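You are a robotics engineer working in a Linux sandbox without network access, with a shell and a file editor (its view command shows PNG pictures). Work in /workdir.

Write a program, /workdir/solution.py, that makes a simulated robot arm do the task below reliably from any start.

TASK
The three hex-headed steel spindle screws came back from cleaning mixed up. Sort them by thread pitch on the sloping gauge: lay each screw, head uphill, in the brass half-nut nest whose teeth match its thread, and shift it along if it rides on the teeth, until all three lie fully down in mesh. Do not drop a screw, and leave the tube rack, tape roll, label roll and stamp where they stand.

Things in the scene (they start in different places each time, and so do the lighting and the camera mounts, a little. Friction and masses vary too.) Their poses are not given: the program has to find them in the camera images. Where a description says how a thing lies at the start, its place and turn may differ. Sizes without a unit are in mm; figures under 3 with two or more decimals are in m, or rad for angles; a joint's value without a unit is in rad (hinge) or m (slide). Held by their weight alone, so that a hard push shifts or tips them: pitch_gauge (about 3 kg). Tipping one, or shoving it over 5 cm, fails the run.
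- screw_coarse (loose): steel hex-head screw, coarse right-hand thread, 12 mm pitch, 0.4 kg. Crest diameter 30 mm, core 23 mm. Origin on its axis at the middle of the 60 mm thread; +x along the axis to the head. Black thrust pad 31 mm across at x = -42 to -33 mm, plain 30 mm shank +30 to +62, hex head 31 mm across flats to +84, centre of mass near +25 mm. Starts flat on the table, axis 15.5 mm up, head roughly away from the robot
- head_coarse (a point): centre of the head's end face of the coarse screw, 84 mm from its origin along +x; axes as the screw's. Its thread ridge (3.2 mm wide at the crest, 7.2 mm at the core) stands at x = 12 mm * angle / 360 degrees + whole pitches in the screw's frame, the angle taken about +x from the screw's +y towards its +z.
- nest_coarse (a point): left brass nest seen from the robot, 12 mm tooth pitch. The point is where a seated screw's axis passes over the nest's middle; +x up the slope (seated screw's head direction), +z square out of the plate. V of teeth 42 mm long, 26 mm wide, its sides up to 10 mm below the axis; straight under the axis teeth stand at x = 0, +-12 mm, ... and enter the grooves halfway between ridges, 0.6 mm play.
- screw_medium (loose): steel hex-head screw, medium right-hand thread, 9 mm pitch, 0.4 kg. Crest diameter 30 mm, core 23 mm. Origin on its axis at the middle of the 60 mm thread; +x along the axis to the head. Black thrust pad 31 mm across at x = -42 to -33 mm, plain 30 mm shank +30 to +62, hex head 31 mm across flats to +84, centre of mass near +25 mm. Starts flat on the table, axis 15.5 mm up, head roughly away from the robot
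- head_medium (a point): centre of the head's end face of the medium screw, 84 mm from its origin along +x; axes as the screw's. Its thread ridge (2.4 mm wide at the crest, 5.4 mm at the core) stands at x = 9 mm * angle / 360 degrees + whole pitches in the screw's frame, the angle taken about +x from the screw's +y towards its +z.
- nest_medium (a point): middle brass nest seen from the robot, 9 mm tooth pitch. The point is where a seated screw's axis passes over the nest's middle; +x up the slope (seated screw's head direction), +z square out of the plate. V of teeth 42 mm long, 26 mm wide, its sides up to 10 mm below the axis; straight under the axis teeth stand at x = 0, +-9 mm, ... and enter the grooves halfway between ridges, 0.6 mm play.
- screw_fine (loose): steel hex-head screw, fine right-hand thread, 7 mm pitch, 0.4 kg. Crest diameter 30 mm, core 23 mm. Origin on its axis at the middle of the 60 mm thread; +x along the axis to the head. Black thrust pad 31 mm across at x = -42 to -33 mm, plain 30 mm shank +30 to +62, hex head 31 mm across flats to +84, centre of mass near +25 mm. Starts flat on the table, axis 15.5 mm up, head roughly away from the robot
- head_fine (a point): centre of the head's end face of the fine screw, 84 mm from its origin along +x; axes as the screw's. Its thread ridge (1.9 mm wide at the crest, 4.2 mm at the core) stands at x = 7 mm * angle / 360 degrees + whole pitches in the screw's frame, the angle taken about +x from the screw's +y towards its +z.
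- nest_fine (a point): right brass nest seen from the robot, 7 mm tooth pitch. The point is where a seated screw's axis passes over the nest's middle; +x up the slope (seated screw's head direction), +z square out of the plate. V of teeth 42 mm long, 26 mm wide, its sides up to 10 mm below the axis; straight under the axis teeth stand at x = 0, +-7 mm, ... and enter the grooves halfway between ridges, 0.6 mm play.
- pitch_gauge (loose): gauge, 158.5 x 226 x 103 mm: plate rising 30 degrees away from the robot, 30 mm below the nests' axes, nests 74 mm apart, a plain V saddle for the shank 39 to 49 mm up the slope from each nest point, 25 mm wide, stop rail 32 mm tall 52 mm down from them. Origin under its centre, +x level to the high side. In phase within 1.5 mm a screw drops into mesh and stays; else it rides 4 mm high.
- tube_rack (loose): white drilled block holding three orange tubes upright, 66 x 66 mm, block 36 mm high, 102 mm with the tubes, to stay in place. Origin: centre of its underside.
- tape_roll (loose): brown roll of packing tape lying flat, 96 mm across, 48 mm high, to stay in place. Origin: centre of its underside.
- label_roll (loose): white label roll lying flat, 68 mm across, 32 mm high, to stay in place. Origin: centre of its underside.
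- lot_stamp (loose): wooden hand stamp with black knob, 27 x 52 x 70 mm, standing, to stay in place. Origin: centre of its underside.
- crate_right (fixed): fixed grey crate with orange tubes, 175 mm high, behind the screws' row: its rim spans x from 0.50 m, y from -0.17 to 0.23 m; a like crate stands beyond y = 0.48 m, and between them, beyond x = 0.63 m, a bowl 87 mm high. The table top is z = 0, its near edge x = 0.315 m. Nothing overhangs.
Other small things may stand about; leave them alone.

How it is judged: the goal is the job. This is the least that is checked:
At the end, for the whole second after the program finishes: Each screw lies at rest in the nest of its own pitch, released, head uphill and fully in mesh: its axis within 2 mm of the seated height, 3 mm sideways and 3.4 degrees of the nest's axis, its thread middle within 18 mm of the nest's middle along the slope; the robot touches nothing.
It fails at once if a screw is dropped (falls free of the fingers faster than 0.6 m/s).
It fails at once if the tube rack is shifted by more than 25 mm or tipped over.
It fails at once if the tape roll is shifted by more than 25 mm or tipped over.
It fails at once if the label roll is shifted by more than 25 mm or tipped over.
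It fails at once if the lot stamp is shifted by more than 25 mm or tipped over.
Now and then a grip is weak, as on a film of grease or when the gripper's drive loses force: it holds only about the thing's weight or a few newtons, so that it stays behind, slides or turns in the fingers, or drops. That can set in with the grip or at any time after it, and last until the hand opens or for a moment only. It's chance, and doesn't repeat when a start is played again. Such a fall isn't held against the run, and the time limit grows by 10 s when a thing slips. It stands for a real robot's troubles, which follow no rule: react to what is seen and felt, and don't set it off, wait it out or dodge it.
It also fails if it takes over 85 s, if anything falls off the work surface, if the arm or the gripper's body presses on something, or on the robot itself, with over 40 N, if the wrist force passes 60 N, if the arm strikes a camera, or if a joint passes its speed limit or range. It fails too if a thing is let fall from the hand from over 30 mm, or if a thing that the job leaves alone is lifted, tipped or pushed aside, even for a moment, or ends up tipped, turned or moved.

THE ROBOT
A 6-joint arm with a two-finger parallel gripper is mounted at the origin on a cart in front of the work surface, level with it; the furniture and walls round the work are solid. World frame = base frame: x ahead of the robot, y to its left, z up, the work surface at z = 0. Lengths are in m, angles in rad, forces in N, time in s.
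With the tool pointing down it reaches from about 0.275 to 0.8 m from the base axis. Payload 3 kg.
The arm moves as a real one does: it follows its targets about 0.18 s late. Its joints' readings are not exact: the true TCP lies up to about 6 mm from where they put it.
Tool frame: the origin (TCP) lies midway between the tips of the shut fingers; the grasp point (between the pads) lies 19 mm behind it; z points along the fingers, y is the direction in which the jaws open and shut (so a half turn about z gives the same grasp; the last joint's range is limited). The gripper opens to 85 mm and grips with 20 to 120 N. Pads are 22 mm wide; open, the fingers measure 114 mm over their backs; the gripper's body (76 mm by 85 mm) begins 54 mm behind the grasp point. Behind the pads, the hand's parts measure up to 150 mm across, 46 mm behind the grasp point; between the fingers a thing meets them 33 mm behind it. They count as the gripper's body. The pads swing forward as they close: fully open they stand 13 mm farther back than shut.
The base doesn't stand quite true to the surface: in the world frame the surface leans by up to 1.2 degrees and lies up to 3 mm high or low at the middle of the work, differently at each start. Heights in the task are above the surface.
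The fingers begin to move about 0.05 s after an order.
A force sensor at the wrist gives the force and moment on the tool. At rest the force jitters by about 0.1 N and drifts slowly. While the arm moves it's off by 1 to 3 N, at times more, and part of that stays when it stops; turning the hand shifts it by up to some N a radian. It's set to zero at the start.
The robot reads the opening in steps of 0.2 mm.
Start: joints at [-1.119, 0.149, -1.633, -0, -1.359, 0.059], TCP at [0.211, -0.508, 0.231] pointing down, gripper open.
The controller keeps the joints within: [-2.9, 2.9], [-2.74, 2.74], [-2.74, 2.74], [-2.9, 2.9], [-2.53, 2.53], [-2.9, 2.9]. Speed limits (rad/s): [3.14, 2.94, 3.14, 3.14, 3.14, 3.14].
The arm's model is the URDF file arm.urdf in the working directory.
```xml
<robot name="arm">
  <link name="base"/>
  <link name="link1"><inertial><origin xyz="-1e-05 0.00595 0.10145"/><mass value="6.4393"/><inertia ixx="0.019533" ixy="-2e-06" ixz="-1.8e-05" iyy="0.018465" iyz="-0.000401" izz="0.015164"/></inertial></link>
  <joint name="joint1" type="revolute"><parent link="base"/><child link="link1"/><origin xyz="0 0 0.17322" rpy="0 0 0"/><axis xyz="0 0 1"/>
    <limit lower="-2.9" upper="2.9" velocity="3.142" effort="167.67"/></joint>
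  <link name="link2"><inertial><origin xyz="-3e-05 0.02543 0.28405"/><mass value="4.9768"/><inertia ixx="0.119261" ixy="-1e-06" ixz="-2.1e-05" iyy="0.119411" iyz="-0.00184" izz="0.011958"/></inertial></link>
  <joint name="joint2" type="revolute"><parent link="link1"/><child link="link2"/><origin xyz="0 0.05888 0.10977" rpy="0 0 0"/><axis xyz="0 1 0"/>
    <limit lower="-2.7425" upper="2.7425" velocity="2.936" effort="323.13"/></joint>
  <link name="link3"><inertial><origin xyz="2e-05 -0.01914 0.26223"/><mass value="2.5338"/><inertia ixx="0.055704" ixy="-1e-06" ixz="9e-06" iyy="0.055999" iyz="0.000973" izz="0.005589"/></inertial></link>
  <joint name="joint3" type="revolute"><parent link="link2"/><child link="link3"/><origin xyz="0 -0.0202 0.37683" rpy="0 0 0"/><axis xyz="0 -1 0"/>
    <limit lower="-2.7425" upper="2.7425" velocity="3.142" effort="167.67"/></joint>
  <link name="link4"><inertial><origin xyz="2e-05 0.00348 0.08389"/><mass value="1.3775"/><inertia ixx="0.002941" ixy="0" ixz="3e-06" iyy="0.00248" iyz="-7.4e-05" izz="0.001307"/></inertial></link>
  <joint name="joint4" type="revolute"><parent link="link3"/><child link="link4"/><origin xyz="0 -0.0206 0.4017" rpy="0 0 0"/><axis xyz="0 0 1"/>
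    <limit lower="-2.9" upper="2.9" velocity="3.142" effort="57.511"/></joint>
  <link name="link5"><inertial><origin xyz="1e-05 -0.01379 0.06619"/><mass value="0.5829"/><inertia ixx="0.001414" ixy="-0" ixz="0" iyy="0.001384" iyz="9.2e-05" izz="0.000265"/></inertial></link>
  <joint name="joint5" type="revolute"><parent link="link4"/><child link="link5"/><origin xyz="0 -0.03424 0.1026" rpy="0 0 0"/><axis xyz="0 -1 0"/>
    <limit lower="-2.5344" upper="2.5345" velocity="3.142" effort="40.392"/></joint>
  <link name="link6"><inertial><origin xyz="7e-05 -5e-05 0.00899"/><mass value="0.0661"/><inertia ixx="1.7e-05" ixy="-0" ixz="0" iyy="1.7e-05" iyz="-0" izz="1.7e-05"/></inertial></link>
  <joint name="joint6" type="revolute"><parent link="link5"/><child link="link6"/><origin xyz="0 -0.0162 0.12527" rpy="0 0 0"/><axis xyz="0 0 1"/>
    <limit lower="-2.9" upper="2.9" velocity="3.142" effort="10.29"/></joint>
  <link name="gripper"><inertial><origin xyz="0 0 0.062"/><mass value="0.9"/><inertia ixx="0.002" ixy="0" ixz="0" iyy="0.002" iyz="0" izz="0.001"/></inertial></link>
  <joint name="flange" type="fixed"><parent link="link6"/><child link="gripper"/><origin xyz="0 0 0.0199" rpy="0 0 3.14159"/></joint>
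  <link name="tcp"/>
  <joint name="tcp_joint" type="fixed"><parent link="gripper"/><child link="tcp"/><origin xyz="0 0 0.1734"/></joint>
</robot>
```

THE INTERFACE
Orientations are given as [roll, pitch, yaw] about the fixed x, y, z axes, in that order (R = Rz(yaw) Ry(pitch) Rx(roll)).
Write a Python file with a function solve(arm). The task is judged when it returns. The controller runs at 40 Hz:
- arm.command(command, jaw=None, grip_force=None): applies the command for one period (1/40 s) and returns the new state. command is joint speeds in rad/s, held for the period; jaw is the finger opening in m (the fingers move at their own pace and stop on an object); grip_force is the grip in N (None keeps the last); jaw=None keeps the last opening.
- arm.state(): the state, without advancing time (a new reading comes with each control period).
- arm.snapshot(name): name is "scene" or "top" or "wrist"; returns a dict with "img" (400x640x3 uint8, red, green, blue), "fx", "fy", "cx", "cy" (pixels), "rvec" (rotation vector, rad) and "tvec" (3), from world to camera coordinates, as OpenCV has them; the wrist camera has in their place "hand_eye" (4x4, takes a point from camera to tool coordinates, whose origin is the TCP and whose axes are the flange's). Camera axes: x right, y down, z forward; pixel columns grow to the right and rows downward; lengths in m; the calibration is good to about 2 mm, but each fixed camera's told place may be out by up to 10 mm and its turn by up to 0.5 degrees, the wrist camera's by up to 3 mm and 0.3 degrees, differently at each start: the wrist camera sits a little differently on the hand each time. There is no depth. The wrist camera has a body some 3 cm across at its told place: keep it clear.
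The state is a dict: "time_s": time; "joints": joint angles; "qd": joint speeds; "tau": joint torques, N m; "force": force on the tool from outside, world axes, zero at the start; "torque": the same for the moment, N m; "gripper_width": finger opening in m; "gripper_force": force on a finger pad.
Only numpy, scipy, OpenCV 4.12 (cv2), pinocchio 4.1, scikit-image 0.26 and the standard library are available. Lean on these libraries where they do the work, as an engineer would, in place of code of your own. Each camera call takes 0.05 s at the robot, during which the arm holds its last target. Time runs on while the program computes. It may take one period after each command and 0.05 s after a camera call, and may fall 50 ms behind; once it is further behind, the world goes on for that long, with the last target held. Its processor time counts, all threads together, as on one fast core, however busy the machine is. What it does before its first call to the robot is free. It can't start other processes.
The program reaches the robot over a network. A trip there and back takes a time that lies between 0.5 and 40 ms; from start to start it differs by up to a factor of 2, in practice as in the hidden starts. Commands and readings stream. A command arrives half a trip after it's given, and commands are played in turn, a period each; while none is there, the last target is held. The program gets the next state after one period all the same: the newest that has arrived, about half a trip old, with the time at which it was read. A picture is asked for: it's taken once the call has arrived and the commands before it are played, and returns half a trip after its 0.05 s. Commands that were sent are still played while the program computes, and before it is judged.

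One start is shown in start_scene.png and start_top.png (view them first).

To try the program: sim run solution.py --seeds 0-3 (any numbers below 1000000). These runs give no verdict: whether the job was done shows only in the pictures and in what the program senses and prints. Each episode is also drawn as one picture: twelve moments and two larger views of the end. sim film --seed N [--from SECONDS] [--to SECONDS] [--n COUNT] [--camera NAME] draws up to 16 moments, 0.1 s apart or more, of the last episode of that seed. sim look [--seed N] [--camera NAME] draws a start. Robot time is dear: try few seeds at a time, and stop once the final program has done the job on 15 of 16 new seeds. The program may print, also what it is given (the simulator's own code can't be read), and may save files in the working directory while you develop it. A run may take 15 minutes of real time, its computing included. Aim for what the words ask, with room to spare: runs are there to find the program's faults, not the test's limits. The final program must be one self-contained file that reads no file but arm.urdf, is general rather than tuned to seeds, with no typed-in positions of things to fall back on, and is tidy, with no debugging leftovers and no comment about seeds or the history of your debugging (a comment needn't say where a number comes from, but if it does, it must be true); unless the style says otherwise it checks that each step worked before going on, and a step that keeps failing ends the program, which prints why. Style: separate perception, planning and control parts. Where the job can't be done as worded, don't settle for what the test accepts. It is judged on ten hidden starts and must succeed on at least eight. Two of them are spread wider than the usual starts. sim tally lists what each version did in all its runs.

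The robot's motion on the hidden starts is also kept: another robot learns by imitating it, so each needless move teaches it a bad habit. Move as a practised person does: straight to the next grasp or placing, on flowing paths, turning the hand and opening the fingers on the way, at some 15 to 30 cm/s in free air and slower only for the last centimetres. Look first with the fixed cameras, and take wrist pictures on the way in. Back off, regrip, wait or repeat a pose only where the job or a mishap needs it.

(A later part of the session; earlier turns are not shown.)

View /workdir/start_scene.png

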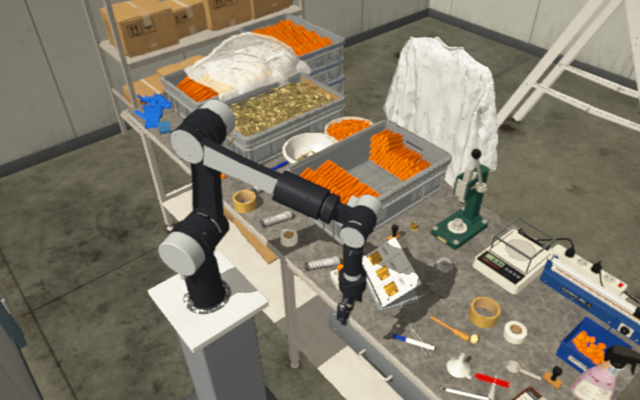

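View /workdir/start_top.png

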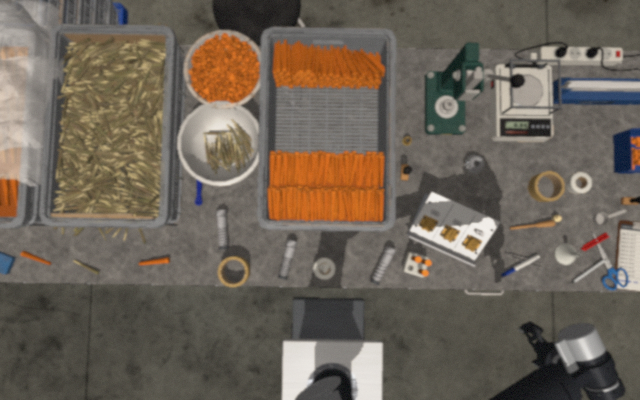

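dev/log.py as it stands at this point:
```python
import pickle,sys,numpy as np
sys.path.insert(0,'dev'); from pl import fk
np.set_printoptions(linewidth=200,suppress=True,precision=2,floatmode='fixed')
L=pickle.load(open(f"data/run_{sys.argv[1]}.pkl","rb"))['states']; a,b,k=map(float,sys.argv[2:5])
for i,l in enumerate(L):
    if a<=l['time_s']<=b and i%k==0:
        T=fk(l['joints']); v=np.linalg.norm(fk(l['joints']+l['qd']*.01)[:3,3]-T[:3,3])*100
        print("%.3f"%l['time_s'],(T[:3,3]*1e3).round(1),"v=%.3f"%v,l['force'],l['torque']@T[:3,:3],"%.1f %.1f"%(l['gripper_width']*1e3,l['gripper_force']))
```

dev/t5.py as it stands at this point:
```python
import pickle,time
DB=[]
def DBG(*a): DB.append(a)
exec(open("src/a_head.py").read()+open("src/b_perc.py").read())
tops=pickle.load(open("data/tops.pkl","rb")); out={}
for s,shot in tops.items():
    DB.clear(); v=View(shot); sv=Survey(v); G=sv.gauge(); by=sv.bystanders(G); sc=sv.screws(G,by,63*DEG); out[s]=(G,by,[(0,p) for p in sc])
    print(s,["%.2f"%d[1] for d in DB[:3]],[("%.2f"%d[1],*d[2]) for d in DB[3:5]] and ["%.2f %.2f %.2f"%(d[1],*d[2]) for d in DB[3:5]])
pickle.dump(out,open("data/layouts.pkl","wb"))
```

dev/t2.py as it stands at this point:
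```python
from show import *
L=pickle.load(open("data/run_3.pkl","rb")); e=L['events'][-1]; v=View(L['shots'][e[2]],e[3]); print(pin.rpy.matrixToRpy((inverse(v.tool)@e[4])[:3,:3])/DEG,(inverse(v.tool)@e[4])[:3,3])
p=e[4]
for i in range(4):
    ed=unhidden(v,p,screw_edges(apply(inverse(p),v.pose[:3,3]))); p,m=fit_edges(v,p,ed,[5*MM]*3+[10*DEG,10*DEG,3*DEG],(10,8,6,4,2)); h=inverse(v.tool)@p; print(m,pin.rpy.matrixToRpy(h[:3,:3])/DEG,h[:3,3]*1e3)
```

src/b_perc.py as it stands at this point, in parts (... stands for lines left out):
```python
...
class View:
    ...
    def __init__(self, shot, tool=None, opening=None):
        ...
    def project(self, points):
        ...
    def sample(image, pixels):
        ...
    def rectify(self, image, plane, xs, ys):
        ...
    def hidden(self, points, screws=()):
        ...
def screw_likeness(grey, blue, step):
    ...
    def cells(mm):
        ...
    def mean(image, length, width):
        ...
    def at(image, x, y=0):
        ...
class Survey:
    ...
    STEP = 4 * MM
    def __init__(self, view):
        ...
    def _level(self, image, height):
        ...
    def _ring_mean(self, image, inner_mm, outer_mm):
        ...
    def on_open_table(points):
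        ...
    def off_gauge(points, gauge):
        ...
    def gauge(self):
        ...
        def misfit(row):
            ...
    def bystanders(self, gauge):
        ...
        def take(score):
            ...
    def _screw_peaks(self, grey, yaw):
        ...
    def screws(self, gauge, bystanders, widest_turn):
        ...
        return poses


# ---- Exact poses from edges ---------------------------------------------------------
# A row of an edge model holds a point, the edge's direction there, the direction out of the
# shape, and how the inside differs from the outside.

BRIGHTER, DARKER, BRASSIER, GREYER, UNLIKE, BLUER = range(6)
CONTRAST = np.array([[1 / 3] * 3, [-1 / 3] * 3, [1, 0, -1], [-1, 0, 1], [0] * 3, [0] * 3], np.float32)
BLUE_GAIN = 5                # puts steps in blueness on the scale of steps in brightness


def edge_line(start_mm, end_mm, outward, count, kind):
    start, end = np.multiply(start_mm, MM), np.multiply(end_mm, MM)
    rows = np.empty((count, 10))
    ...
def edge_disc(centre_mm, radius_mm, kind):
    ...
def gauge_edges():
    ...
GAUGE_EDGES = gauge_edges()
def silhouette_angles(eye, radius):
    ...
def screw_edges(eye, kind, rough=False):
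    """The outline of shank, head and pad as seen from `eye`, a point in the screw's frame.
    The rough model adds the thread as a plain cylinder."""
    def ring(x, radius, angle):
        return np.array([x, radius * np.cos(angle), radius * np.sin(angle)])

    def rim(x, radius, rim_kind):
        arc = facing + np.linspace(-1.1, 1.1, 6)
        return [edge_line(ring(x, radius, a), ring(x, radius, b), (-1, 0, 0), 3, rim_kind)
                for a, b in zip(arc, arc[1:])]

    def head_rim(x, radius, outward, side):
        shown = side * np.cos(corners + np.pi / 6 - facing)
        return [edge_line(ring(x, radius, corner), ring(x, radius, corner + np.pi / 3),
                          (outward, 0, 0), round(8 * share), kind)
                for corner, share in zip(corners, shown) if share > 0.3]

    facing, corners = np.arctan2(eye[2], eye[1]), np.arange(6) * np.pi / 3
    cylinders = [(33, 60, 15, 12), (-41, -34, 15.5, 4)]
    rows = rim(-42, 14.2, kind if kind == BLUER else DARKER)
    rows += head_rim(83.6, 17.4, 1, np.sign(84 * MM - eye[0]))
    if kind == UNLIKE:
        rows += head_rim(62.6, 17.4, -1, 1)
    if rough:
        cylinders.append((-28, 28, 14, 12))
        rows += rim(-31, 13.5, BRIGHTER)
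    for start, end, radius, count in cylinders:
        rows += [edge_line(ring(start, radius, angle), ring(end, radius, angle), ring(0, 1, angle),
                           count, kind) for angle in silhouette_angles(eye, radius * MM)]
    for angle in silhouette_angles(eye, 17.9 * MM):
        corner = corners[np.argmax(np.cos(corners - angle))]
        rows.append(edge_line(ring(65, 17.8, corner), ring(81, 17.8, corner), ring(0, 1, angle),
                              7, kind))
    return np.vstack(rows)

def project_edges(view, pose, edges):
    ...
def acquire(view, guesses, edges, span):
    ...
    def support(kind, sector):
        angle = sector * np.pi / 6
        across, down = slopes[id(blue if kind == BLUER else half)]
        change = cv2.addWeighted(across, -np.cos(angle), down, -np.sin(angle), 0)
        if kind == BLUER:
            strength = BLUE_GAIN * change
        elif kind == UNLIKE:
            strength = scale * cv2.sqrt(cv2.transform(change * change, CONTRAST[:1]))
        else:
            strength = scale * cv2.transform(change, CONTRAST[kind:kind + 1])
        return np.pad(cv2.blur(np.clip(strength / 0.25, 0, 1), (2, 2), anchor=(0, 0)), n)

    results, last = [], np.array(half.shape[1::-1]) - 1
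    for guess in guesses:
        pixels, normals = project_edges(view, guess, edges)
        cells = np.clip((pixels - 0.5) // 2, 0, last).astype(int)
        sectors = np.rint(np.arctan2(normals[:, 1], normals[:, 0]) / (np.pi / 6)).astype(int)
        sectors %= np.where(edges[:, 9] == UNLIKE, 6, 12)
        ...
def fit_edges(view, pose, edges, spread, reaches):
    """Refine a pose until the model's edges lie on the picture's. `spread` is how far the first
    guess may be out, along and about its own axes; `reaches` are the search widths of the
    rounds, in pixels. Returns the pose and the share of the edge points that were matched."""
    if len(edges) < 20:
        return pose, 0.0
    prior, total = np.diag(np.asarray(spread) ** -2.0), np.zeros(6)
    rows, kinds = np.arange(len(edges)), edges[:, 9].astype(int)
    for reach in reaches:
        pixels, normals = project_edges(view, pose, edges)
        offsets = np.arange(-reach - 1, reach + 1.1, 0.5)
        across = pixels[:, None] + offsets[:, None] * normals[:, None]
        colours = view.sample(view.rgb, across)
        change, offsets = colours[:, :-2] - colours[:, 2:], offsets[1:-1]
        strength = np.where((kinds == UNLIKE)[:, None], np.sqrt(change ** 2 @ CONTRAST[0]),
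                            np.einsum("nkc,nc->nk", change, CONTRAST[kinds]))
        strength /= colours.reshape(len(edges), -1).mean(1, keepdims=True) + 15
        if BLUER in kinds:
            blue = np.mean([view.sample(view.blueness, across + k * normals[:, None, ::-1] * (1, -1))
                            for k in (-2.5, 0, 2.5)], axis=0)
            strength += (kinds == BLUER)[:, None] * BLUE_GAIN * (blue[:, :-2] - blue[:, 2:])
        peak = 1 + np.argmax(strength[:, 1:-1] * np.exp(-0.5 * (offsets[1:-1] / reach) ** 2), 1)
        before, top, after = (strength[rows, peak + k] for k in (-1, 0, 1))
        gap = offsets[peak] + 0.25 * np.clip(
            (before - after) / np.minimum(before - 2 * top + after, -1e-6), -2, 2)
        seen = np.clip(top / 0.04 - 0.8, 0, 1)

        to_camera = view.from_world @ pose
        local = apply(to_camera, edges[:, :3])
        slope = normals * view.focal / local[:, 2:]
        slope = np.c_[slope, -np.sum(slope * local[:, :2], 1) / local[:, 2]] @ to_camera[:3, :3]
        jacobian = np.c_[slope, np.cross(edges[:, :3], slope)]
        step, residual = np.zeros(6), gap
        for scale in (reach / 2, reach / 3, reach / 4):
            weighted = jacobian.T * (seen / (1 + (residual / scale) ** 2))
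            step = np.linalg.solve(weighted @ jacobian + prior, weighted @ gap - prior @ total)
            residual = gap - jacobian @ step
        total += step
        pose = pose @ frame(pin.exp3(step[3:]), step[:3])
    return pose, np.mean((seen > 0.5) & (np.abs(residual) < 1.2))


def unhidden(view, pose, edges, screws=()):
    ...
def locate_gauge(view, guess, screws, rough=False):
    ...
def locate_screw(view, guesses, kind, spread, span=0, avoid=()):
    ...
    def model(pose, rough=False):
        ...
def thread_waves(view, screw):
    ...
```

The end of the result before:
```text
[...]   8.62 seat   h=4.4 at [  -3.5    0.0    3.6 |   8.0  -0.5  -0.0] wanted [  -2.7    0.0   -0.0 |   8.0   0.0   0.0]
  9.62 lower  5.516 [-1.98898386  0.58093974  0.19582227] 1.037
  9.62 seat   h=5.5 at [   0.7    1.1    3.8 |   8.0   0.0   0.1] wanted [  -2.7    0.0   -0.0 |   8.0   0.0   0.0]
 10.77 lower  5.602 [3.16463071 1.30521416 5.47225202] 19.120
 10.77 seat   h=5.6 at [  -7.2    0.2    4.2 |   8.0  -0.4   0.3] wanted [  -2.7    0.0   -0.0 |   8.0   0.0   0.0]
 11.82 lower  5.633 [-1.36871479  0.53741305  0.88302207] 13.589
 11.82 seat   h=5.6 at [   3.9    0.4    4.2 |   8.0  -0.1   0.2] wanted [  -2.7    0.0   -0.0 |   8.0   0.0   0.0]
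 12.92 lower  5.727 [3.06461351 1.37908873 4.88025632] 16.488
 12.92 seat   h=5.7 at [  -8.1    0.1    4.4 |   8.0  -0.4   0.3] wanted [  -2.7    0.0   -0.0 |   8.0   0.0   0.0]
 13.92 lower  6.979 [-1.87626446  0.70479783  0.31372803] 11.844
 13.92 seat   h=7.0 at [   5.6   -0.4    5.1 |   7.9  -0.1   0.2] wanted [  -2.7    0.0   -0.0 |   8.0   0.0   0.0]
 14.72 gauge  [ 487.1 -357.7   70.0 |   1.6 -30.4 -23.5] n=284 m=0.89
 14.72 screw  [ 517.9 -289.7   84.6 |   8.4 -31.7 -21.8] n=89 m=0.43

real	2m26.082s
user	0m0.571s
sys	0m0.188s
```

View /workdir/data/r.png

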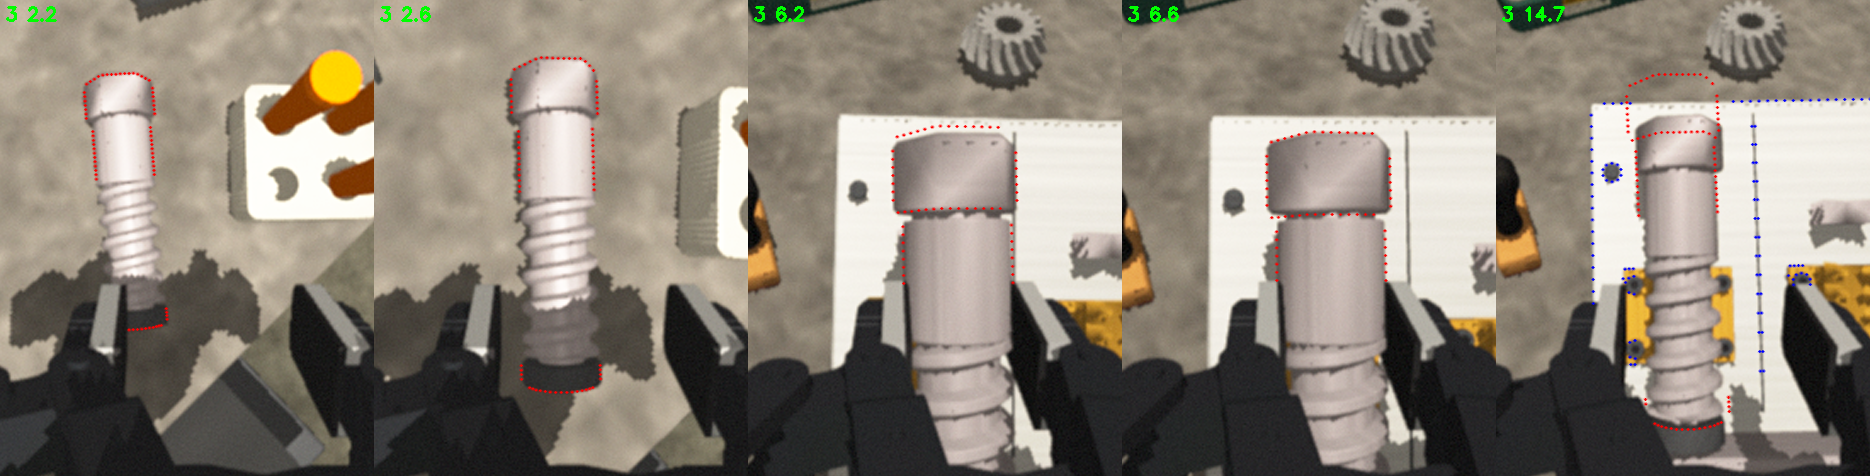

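```bash
cd /workdir; python dev/log.py 3 3.3 4.6 1; python dev/log.py 3 6.6 7.8 1
```

```text
3.317 [ 420.80 -161.90   11.00] v=0.077 [-0.26 -0.62 -0.53] [ 0.08 -0.24 -0.00] 46.0 0.0
3.342 [ 421.50 -162.80    9.50] v=0.073 [-0.70 -0.32 -1.22] [ 0.08 -0.23 -0.01] 46.0 0.0
3.367 [ 422.00 -163.70    8.10] v=0.069 [-0.52 -0.27 -1.40] [ 0.09 -0.24 -0.01] 46.0 0.0
3.392 [ 422.60 -164.60    6.70] v=0.064 [-0.68 -0.54 -0.86] [ 0.07 -0.24 -0.00] 46.0 0.0
3.417 [ 423.00 -165.30    5.50] v=0.059 [-0.58 -0.20 -0.72] [ 0.08 -0.23 -0.01] 46.0 0.0
3.442 [ 423.40 -166.00    4.30] v=0.054 [-0.83 -0.28 -0.58] [ 0.08 -0.23  0.01] 46.0 0.0
3.467 [ 423.80 -166.70    3.30] v=0.050 [-0.34  0.03 -0.87] [ 0.08 -0.22 -0.01] 46.0 0.0
3.492 [ 424.20 -167.30    2.30] v=0.045 [-0.20 -0.31 -0.48] [ 0.09 -0.23 -0.00] 46.0 0.0
3.517 [ 424.60 -167.80    1.50] v=0.041 [-0.40 -0.01 -0.72] [ 0.09 -0.23 -0.01] 46.0 0.0
3.542 [ 424.90 -168.30    0.70] v=0.036 [-0.70  0.19 -0.63] [ 0.07 -0.23 -0.00] 46.0 0.0
3.567 [ 425.20 -168.70    0.00] v=0.031 [-0.77  0.20 -0.63] [ 0.09 -0.23 -0.01] 46.0 0.0
3.592 [ 425.40 -169.00   -0.50] v=0.025 [-0.48  0.07 -0.72] [ 0.09 -0.23  0.00] 46.0 0.0
3.617 [ 425.60 -169.30   -1.00] v=0.020 [-0.53 -0.03 -1.21] [ 0.08 -0.24 -0.00] 46.0 0.0
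3.642 [ 425.80 -169.50   -1.40] v=0.015 [-0.59 -0.27 -0.97] [ 0.09 -0.24  0.00] 46.0 0.0
3.667 [ 425.90 -169.70   -1.60] v=0.011 [-0.83 -0.21 -0.92] [ 0.08 -0.24  0.00] 46.0 0.0
3.692 [ 426.00 -169.80   -1.80] v=0.008 [-0.80 -0.16 -1.12] [ 0.08 -0.24  0.00] 44.6 0.0
3.717 [ 426.10 -169.90   -1.90] v=0.005 [-0.87 -0.18 -1.01] [ 0.08 -0.25  0.00] 41.2 0.0
3.742 [ 426.20 -170.00   -1.90] v=0.004 [-0.62  0.14 -0.82] [ 0.08 -0.24 -0.01] 37.6 0.0
3.767 [ 426.30 -170.00   -1.90] v=0.004 [-0.50  0.13 -0.91] [ 0.09 -0.24 -0.00] 34.0 0.0
3.792 [ 426.30 -170.00   -1.90] v=0.004 [-0.54  0.03 -0.93] [ 0.08 -0.24  0.00] 30.1 0.0
3.817 [ 426.60 -170.10   -1.70] v=0.017 [-1.88 -1.30 10.68] [-0.61  0.24  0.00] 27.7 60.7
3.842 [ 426.80 -170.20   -1.60] v=0.011 [-3.23  0.72  2.59] [-0.19 -0.39 -0.01] 27.5 58.7
3.867 [ 426.90 -170.20   -1.60] v=0.001 [-0.94 -0.11 -1.78] [ 0.05 -0.26 -0.01] 27.5 59.1
3.892 [ 426.90 -170.20   -1.60] v=0.000 [-0.83  0.08 -1.57] [ 0.07 -0.28 -0.01] 27.5 59.1
3.917 [ 426.90 -170.20   -1.60] v=0.001 [-0.91  0.04 -1.64] [ 0.08 -0.28 -0.01] 27.5 59.1
3.942 [ 426.90 -170.20   -1.60] v=0.000 [-1.03  0.10 -1.60] [ 0.07 -0.28 -0.00] 27.5 59.1
3.967 [ 426.90 -170.20   -1.60] v=0.000 [-0.92  0.18 -1.63] [ 0.07 -0.29 -0.01] 27.5 59.1
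3.992 [ 426.90 -170.20   -1.60] v=0.000 [-0.83  0.01 -1.77] [ 0.07 -0.28 -0.00] 27.5 59.1
4.017 [ 426.90 -170.20   -1.60] v=0.000 [-0.85  0.09 -1.60] [ 0.07 -0.28 -0.00] 27.5 59.1
4.042 [ 426.90 -170.20   -1.60] v=0.000 [-0.85 -0.03 -1.50] [ 0.07 -0.28 -0.01] 27.5 59.1
4.067 [ 426.90 -170.20   -1.60] v=0.000 [-0.82  0.00 -1.62] [ 0.07 -0.28 -0.01] 27.5 59.1
4.092 [ 426.90 -170.20   -1.50] v=0.006 [-0.70  0.04 -5.65] [ 0.19 -0.53 -0.02] 27.5 59.3
4.117 [ 427.10 -170.20   -1.00] v=0.039 [-0.47  0.12 -7.46] [ 0.25 -0.60  0.00] 27.5 59.4
4.142 [ 427.30 -170.30    0.10] v=0.053 [ 0.45 -0.71 -7.46] [ 0.23 -0.48 -0.01] 27.5 59.4
4.167 [ 427.00 -170.20    1.70] v=0.075 [ 1.58 -0.57 -6.43] [ 0.28 -0.35 -0.01] 27.5 59.4
4.192 [ 426.10 -169.60    3.60] v=0.099 [ 0.55 -0.60 -6.91] [ 0.21 -0.45 -0.00] 27.5 59.4
4.217 [ 424.80 -168.80    5.90] v=0.120 [ 1.20 -0.81 -6.39] [ 0.22 -0.46  0.00] 27.5 59.4
4.242 [ 423.40 -167.60    8.50] v=0.139 [ 0.39 -0.59 -6.96] [ 0.20 -0.51  0.00] 27.5 59.4
4.267 [ 421.90 -166.20   11.60] v=0.155 [ 0.52 -0.43 -7.07] [ 0.20 -0.52 -0.01] 27.5 59.4
4.292 [ 420.40 -164.60   15.00] v=0.172 [ 0.27 -0.29 -6.39] [ 0.22 -0.54  0.00] 27.5 59.4
4.317 [ 418.90 -162.90   18.90] v=0.186 [-0.11 -0.14 -6.79] [ 0.22 -0.56 -0.00] 27.5 59.4
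4.342 [ 417.40 -161.20   23.10] v=0.198 [-0.43 -0.66 -6.88] [ 0.23 -0.56  0.00] 27.5 59.4
4.367 [ 415.90 -159.50   27.70] v=0.209 [-0.48 -0.39 -6.15] [ 0.25 -0.58 -0.00] 27.5 59.4
4.392 [ 414.60 -157.80   32.60] v=0.218 [-0.86  0.13 -6.60] [ 0.23 -0.60  0.00] 27.5 59.4
4.417 [ 413.40 -156.30   37.80] v=0.225 [-0.49  1.01 -6.18] [ 0.25 -0.60 -0.01] 27.5 59.4
4.442 [ 412.30 -154.90   43.20] v=0.232 [-0.96  0.61 -5.75] [ 0.24 -0.62  0.00] 27.5 59.4
4.467 [ 411.50 -153.80   48.90] v=0.237 [-0.35  0.92 -5.69] [ 0.25 -0.63 -0.00] 27.5 59.4
4.492 [ 410.80 -152.90   54.80] v=0.242 [-1.01  1.05 -6.01] [ 0.24 -0.64  0.00] 27.5 59.4
4.517 [ 410.40 -152.30   60.90] v=0.246 [-0.97  1.13 -6.30] [ 0.25 -0.64 -0.00] 27.5 59.4
4.542 [ 410.20 -152.00   67.10] v=0.250 [-1.29  1.40 -5.96] [ 0.25 -0.66 -0.00] 27.5 59.4
4.567 [ 410.30 -152.10   73.40] v=0.254 [-0.87  1.21 -5.56] [ 0.25 -0.66 -0.00] 27.5 59.4
4.592 [ 410.50 -152.40   79.60] v=0.242 [ 0.43 -0.55 -4.44] [ 0.16 -0.49  0.00] 27.5 59.4
6.600 [ 527.90 -295.70  103.70] v=0.062 [-0.07  0.15 -4.84] [ 0.01 -1.18 -0.00] 27.3 61.7
6.625 [ 529.10 -295.80  102.80] v=0.061 [-0.18  0.72 -5.23] [ 0.01 -1.18 -0.00] 27.3 61.7
6.717 [ 532.70 -296.60   98.80] v=0.053 [-0.18  0.22 -5.92] [-0.02 -1.19 -0.00] 27.3 61.7
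6.742 [ 533.30 -296.70   97.70] v=0.047 [-0.14 -0.03 -5.93] [-0.02 -1.20  0.01] 27.3 61.7
6.767 [ 533.80 -296.90   96.80] v=0.041 [ 0.07  0.33 -5.89] [-0.02 -1.20  0.01] 27.3 61.7
6.792 [ 534.30 -297.00   95.90] v=0.035 [-0.58  0.22 -6.34] [-0.03 -1.23 -0.00] 27.3 61.7
6.817 [ 534.70 -297.20   95.20] v=0.032 [-0.81 -0.13 -6.02] [-0.03 -1.24  0.01] 27.3 61.7
6.842 [ 535.20 -297.40   94.70] v=0.031 [-1.13  0.21 -6.39] [-0.03 -1.24  0.00] 27.3 61.7
6.867 [ 535.80 -297.60   94.20] v=0.033 [-0.79  0.03 -6.13] [-0.03 -1.24  0.01] 27.3 61.7
6.892 [ 536.50 -297.90   93.80] v=0.034 [-0.54  0.14 -6.23] [-0.02 -1.22 -0.00] 27.3 61.7
6.917 [ 537.30 -298.20   93.50] v=0.035 [-0.35  0.03 -5.76] [-0.02 -1.21 -0.01] 27.3 61.7
6.942 [ 538.00 -298.50   93.10] v=0.035 [-0.62 -0.05 -5.76] [-0.02 -1.20  0.01] 27.3 61.7
6.967 [ 538.70 -298.80   92.70] v=0.033 [-0.45  0.28 -5.79] [-0.01 -1.19  0.00] 27.3 61.7
6.992 [ 539.30 -299.10   92.30] v=0.031 [ 0.08 -0.34 -5.81] [-0.02 -1.18 -0.00] 27.3 61.7
7.017 [ 539.80 -299.40   91.80] v=0.029 [-0.29 -0.43 -5.39] [-0.03 -1.19  0.01] 27.3 61.7
7.042 [ 540.20 -299.60   91.30] v=0.028 [-0.35 -0.71 -5.77] [-0.04 -1.20  0.01] 27.3 61.7
7.067 [ 540.60 -299.80   90.80] v=0.026 [-0.35 -0.40 -5.44] [-0.03 -1.20 -0.00] 27.3 61.7
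7.092 [ 540.90 -299.90   90.30] v=0.025 [-0.18 -0.30 -5.66] [-0.03 -1.21 -0.00] 27.3 61.7
7.117 [ 541.30 -300.10   89.80] v=0.023 [-0.30 -0.25 -6.20] [-0.04 -1.23  0.00] 27.3 61.7
7.142 [ 541.60 -300.20   89.30] v=0.023 [-0.48 -0.05 -6.34] [-0.03 -1.22  0.00] 27.3 61.7
7.167 [ 542.10 -300.30   89.00] v=0.023 [-0.57 -0.16 -5.99] [-0.02 -1.23 -0.00] 27.3 61.7
7.192 [ 542.50 -300.40   88.70] v=0.022 [-0.40  0.04 -5.91] [-0.01 -1.22 -0.00] 27.3 61.7
7.217 [ 543.00 -300.50   88.40] v=0.021 [-0.05  0.09 -6.09] [-0.02 -1.21 -0.00] 27.3 61.7
7.242 [ 543.40 -300.60   88.10] v=0.020 [ 0.18 -0.10 -6.03] [-0.01 -1.20  0.01] 27.3 61.7
7.267 [ 543.70 -300.80   87.80] v=0.019 [-1.31  0.59 -5.82] [ 0.03 -1.38  0.03] 27.3 61.8
7.292 [ 544.00 -300.90   87.40] v=0.018 [-2.27  1.05 -5.77] [ 0.09 -1.51  0.05] 27.3 61.9
7.317 [ 544.20 -300.90   87.00] v=0.018 [-2.78  1.89 -5.93] [ 0.13 -1.61  0.07] 27.3 61.9
7.342 [ 544.30 -301.00   86.60] v=0.017 [-2.79  1.93 -5.55] [ 0.16 -1.63  0.08] 27.3 62.0
7.367 [ 544.50 -301.00   86.30] v=0.014 [-1.98  2.19 -3.94] [ 0.22 -1.34  0.07] 27.3 62.0
7.392 [ 544.70 -301.00   86.00] v=0.012 [-2.60  2.69 -3.23] [ 0.27 -1.31  0.08] 27.3 62.1
7.417 [ 544.90 -301.00   85.90] v=0.011 [-3.18  3.78 -2.46] [ 0.38 -1.37  0.11] 27.3 62.3
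7.442 [ 545.10 -301.00   85.70] v=0.010 [-4.74  5.07 -0.93] [ 0.55 -1.38  0.11] 27.3 62.5
7.467 [ 545.40 -301.00   85.60] v=0.010 [-4.88  6.92  0.97] [ 0.78 -1.26  0.11] 27.3 62.7
7.492 [ 545.60 -301.00   85.60] v=0.006 [-5.28  5.66  1.83] [ 0.58 -1.12  0.12] 27.3 62.8
7.517 [ 545.70 -301.00   85.50] v=0.003 [-5.18  5.55  2.08] [ 0.55 -1.05  0.13] 27.3 62.8
7.542 [ 545.70 -301.10   85.60] v=0.001 [-4.14  6.22  1.16] [ 0.76 -1.16  0.13] 27.3 62.7
7.567 [ 545.70 -301.10   85.60] v=0.001 [-4.10  6.32  1.06] [ 0.77 -1.13  0.13] 27.3 62.7
7.592 [ 545.70 -301.10   85.60] v=0.000 [-4.14  6.19  1.16] [ 0.78 -1.13  0.13] 27.3 62.7
7.617 [ 545.70 -301.10   85.60] v=0.000 [-4.13  6.25  1.22] [ 0.77 -1.12  0.11] 27.3 62.7
7.642 [ 545.70 -301.10   85.60] v=0.002 [-3.16  5.97  1.21] [ 0.79 -0.99  0.09] 27.3 62.6
7.667 [ 545.60 -301.10   85.50] v=0.008 [-1.35  6.20  4.25] [ 0.98 -0.45  0.06] 27.3 62.6
7.692 [ 545.30 -301.10   85.50] v=0.012 [-0.54  8.04  2.74] [ 1.35 -0.56  0.11] 27.3 62.6
7.717 [ 545.00 -301.30   85.60] v=0.022 [-0.84  7.91 -0.67] [ 1.26 -1.07  0.18] 27.3 62.5
7.742 [ 544.70 -301.60   86.10] v=0.028 [-1.50  3.90 -2.90] [ 0.62 -1.23  0.16] 27.3 62.2
7.767 [ 544.40 -301.90   86.60] v=0.022 [-3.40  4.85 -6.26] [ 0.54 -1.94  0.17] 27.3 62.1
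7.792 [ 544.20 -302.10   87.10] v=0.028 [-5.48  5.19 -8.46] [ 0.46 -2.46  0.18] 27.3 62.1
```

```bash
cd /workdir; python dev/log.py 3 4.6 6.3 2
```

```text
4.617 [ 410.60 -152.70   85.60] v=0.236 [-0.46  0.38 -5.75] [ 0.20 -0.59 -0.01] 27.5 59.4
4.667 [ 411.20 -153.30   96.80] v=0.217 [ 0.08  0.59 -5.08] [ 0.26 -0.59 -0.00] 27.5 59.4
4.717 [ 411.90 -155.30  107.50] v=0.225 [-0.70  1.51 -6.05] [ 0.24 -0.70 -0.01] 27.5 59.4
4.767 [ 413.80 -158.60  118.50] v=0.235 [-1.44  0.67 -5.77] [ 0.21 -0.69 -0.01] 27.5 59.4
4.817 [ 416.30 -162.70  128.90] v=0.219 [ 0.44  1.31 -4.85] [ 0.33 -0.53  0.00] 27.5 59.4
4.867 [ 417.50 -167.80  137.60] v=0.205 [-2.27  1.41 -7.03] [ 0.10 -0.92 -0.01] 27.5 59.4
4.917 [ 420.90 -173.70  145.70] v=0.211 [-1.07  0.30 -4.61] [ 0.11 -0.69 -0.02] 27.5 59.5
4.967 [ 426.00 -180.10  151.10] v=0.183 [-0.64  0.65 -4.02] [ 0.18 -0.65  0.00] 27.5 59.5
5.017 [ 431.00 -187.10  153.00] v=0.181 [ 0.16  0.68 -4.71] [ 0.18 -0.74  0.00] 27.5 59.5
5.067 [ 436.20 -195.20  152.80] v=0.204 [-0.10  0.12 -6.99] [ 0.15 -1.02 -0.01] 27.5 59.4
5.117 [ 442.50 -204.20  153.20] v=0.236 [-0.53  0.05 -6.26] [ 0.11 -0.98 -0.01] 27.5 59.5
5.167 [ 449.90 -214.10  153.80] v=0.254 [-0.28 -0.14 -5.54] [ 0.07 -0.90 -0.01] 27.5 59.5
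5.217 [ 457.80 -223.80  153.60] v=0.245 [-0.29 -1.21 -5.22] [ 0.05 -0.90 -0.01] 27.5 59.5
5.267 [ 465.30 -232.80  152.30] v=0.228 [ 0.52 -0.56 -5.83] [ 0.06 -0.91 -0.01] 27.5 59.5
5.317 [ 471.40 -240.80  149.40] v=0.195 [ 1.08 -1.53 -4.53] [ 0.03 -0.86 -0.00] 27.5 59.5
5.367 [ 475.50 -247.50  144.80] v=0.171 [ 0.25 -0.48 -5.81] [ 0.02 -1.08 -0.01] 27.5 59.5
5.417 [ 478.90 -253.40  140.60] v=0.148 [-0.60 -0.09 -6.47] [ 0.01 -1.14 -0.01] 27.5 59.5
5.467 [ 482.50 -258.60  138.20] v=0.130 [-0.82 -0.15 -6.82] [ 0.00 -1.14 -0.00] 27.5 59.5
5.517 [ 486.20 -263.20  136.90] v=0.113 [-0.32 -0.34 -6.48] [ 0.01 -1.10 -0.00] 27.5 59.5
5.567 [ 489.50 -267.10  136.00] v=0.094 [ 0.17 -0.27 -5.50] [ 0.00 -1.09 -0.00] 27.5 59.5
5.617 [ 492.20 -270.20  135.20] v=0.077 [-0.01 -0.38 -6.01] [ 0.01 -1.12  0.00] 27.5 59.5
5.667 [ 494.50 -272.80  134.40] v=0.067 [-0.78 -0.19 -4.35] [ 0.00 -1.03 -0.02] 27.5 57.5
5.717 [ 496.30 -274.80  133.20] v=0.055 [ 0.00  0.27 -4.18] [ 0.02 -1.05 -0.00] 27.3 61.7
5.767 [ 498.00 -276.50  132.10] v=0.051 [-0.43 -0.13 -5.47] [ 0.04 -1.15 -0.01] 27.3 61.7
5.817 [ 499.60 -278.10  131.10] v=0.048 [-0.10 -0.11 -5.86] [ 0.03 -1.16 -0.00] 27.3 61.7
5.867 [ 501.20 -279.50  130.10] v=0.048 [-0.49  0.46 -6.17] [ 0.04 -1.19  0.00] 27.3 61.7
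5.917 [ 502.80 -281.00  129.20] v=0.049 [-1.27  0.35 -6.21] [ 0.04 -1.19 -0.00] 27.3 61.7
5.967 [ 504.50 -282.80  128.50] v=0.052 [-0.40  0.49 -5.47] [ 0.05 -1.17  0.00] 27.3 61.7
6.017 [ 506.10 -284.70  127.70] v=0.055 [-0.65  0.36 -5.85] [ 0.05 -1.19 -0.01] 27.3 61.7
6.067 [ 507.70 -286.60  126.60] v=0.051 [-0.39 -0.49 -5.22] [ 0.00 -1.16 -0.01] 27.3 61.7
6.117 [ 509.20 -287.80  125.00] v=0.053 [-0.53 -0.03 -5.46] [ 0.03 -1.17  0.01] 27.3 61.7
6.167 [ 510.70 -288.80  122.90] v=0.057 [-0.56 -0.16 -5.11] [ 0.04 -1.19  0.00] 27.3 61.7
6.217 [ 512.40 -290.00  120.70] v=0.063 [-1.27 -0.04 -5.51] [ 0.04 -1.20 -0.00] 27.3 61.7
```

```bash
cd /workdir; sim tally | tail -12; cat > dev/t9.py <<'E'
import pickle,time
DB=[]
def DBG(*a): DB.append(a)
exec(open("src/a_head.py").read()+open("src/b_perc.py").read())
np.set_printoptions(linewidth=200,suppress=True,precision=2)
L=pickle.load(open("data/run_3.pkl","rb"))
for s in L['states']:
    if 4.8<s['time_s']<7 and round(s['time_s']*40)%5==0: print(s['time_s'],s['joints'])
H=offset(-.028,0,-.0153,-172*DEG,-20*DEG,0)
for e in L['events']:
    if e[0]=='screw' and 6<e[1]<7:
        s=L['shots'][e[2]]; v=View(s,e[3],s['w']); g=v.tool@H
        for sp in([6*MM,4*MM,6*MM,10*DEG,8*DEG,4*DEG],[6*MM,4*MM,6*MM,3*DEG,3*DEG,2*DEG]):
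            p=locate_screw(v,[g@offset(x=.035)@offset(z=z*MM,pitch=a*DEG)@offset(x=-.035) for a in range(-18,19,6) for z in(0,-4)],UNLIKE,sp,20)
            h=inverse(v.tool)@p; print(e[1],DB[-1][4],h[:3,3]*1e3,apply(h,(.03,0,0))*1e3,pin.rpy.matrixToRpy(h[:3,:3])/DEG)
E
python dev/t9.py
```

```text
version 1, dev/probe0.py: 1 runs, on seeds 0; peak wrist force 0 N, highest fall 0 mm, largest shift of a thing to be left alone 0 mm
version 2, dev/probe0.py: 4 runs, on seeds 1,3,12,20; peak wrist force 0 N, highest fall 0 mm, largest shift of a thing to be left alone 0 mm
version 3, dev/probe1.py: 1 runs, on seeds 3; peak wrist force 1 N, highest fall 0 mm, largest shift of a thing to be left alone 0 mm
version 4, dev/probe2.py: 1 runs, on seeds 3; peak wrist force 12 N, highest fall 0 mm, largest shift of a thing to be left alone 0 mm
version 5, dev/build.py: 1 runs, on seeds 3; peak wrist force 11 N, highest fall 0 mm, largest shift of a thing to be left alone 0 mm
version 6, dev/build.py: 1 runs, on seeds 3; peak wrist force 9 N, highest fall 0 mm, largest shift of a thing to be left alone 0 mm
version 7, dev/build.py: 1 runs, on seeds 3; peak wrist force 34 N, highest fall 0 mm, largest shift of a thing to be left alone 0 mm
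version 8, dev/probe3.py: 1 runs, on seeds 3; peak wrist force 61 N, highest fall 0 mm, largest shift of a thing to be left alone 0 mm
version 9, dev/probe3.py: 1 runs, on seeds 3; peak wrist force 1 N, highest fall 0 mm, largest shift of a thing to be left alone 0 mm
version 10, dev/build.py: 1 runs, on seeds 3; peak wrist force 20 N, highest fall 0 mm, largest shift of a thing to be left alone 0 mm
The program as it stands hasn't run.
4.8667 [-0.1  -0.35 -2.4  -0.45 -0.79  0.78]
4.9917 [-0.15 -0.38 -2.41 -0.45 -0.72  0.72]
5.1167 [-0.22 -0.38 -2.44 -0.45 -0.59  0.64]
5.2417 [-0.3  -0.35 -2.45 -0.43 -0.42  0.54]
5.3667 [-0.37 -0.3  -2.45 -0.35 -0.27  0.39]
5.4917 [-0.42 -0.25 -2.43 -0.19 -0.18  0.2 ]
5.6167 [-0.44 -0.21 -2.41 -0.01 -0.13 -0.01]
5.7417 [-0.46 -0.18 -2.38  0.19 -0.12 -0.23]
5.8667 [-0.48 -0.16 -2.36  0.39 -0.11 -0.44]
5.9917 [-0.51 -0.14 -2.33  0.59 -0.11 -0.66]
6.1167 [-0.53 -0.11 -2.31  0.79 -0.12 -0.87]
6.2417 [-0.56 -0.09 -2.29  0.99 -0.13 -1.09]
6.375 [-0.58 -0.05 -2.27  1.18 -0.14 -1.29]
6.5 [-0.6  -0.02 -2.26  1.27 -0.16 -1.39]
6.625 [-0.61  0.   -2.24  1.36 -0.17 -1.47]
6.7417 [-0.62  0.03 -2.23  1.43 -0.18 -1.54]
6.8667 [-0.62  0.04 -2.22  1.48 -0.18 -1.6 ]
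6.9917 [-0.63  0.06 -2.22  1.53 -0.19 -1.65]
6.2417 0.8518518518518519 [-30.42   0.81 -21.15] [ -2.25   0.23 -10.86] [-166.1   -20.07   -1.18]
6.2417 0.8518518518518519 [-30.61   0.88 -20.19] [ -2.39   0.29 -10.01] [-167.63  -19.82   -1.2 ]
6.625 0.8333333333333334 [-31.3    0.22 -15.51] [-3.   -0.   -5.56] [-172.01  -19.38   -0.45]
6.625 0.8333333333333334 [-31.24   0.14 -15.78] [-2.99 -0.04 -5.71] [-172.    -19.62   -0.38]
```

```bash
cd /workdir; python - <<'E'
s=open("src/b_perc.py").read()
s=s.replace("BRIGHTER, DARKER, BRASSIER, GREYER, UNLIKE, BLUER = range(6)","BRIGHTER, DARKER, BRASSIER, GREYER, UNLIKE, BLUER, SMOOTH = range(7)").replace("[0] * 3, [0] * 3], np.float32)","[0] * 3, [0] * 3, [0] * 3], np.float32)")
s=s.replace("strength = np.where((kinds == UNLIKE)[:, None],","strength = np.where(np.isin(kinds, (UNLIKE, SMOOTH))[:, None],")
s=s.replace('''        if BLUER in kinds:''','''        if SMOOTH in kinds:
            # The first edge from within is the outline; shadows and lines lie beyond it.
            inner = np.maximum.accumulate(np.pad(strength, ((0, 0), (4, 0)))[:, :-4], axis=1)
            strength *= np.where((kinds == SMOOTH)[:, None], 1 / (1 + (inner / 0.1) ** 4), 1)
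        if BLUER in kinds:''')
s=s.replace("elif kind == UNLIKE:","elif kind in (UNLIKE, SMOOTH):").replace("np.where(edges[:, 9] == UNLIKE, 6, 12)","np.where(np.isin(edges[:, 9], (UNLIKE, SMOOTH)), 6, 12)")
s=s.replace("count, kind) for angle in silhouette_angles(eye, radius * MM)]","count, sides) for angle in silhouette_angles(eye, radius * MM)]").replace("                              7, kind))","                              7, sides))")
s=s.replace("    cylinders = [(33, 60","    sides = SMOOTH if kind == UNLIKE else kind\n    cylinders = [(33, 60")
open("src/b_perc.py","w").write(s)
E
python dev/t9.py | tail -4
```

```text
6.2417 0.8333333333333334 [-30.63   1.27 -19.76] [-2.35  0.55 -9.77] [-166.08  -19.45   -1.47]
6.2417 0.8703703703703703 [-30.81   1.73 -18.51] [-2.54  0.87 -8.51] [-168.28  -19.48   -1.76]
6.625 0.8214285714285714 [-32.27   2.2   -8.56] [-3.41  1.26 -0.42] [-174.43  -15.76   -1.85]
6.625 0.75 [-32.07   1.34  -9.66] [-3.14  0.71 -1.72] [-171.78  -15.36   -1.25]
```

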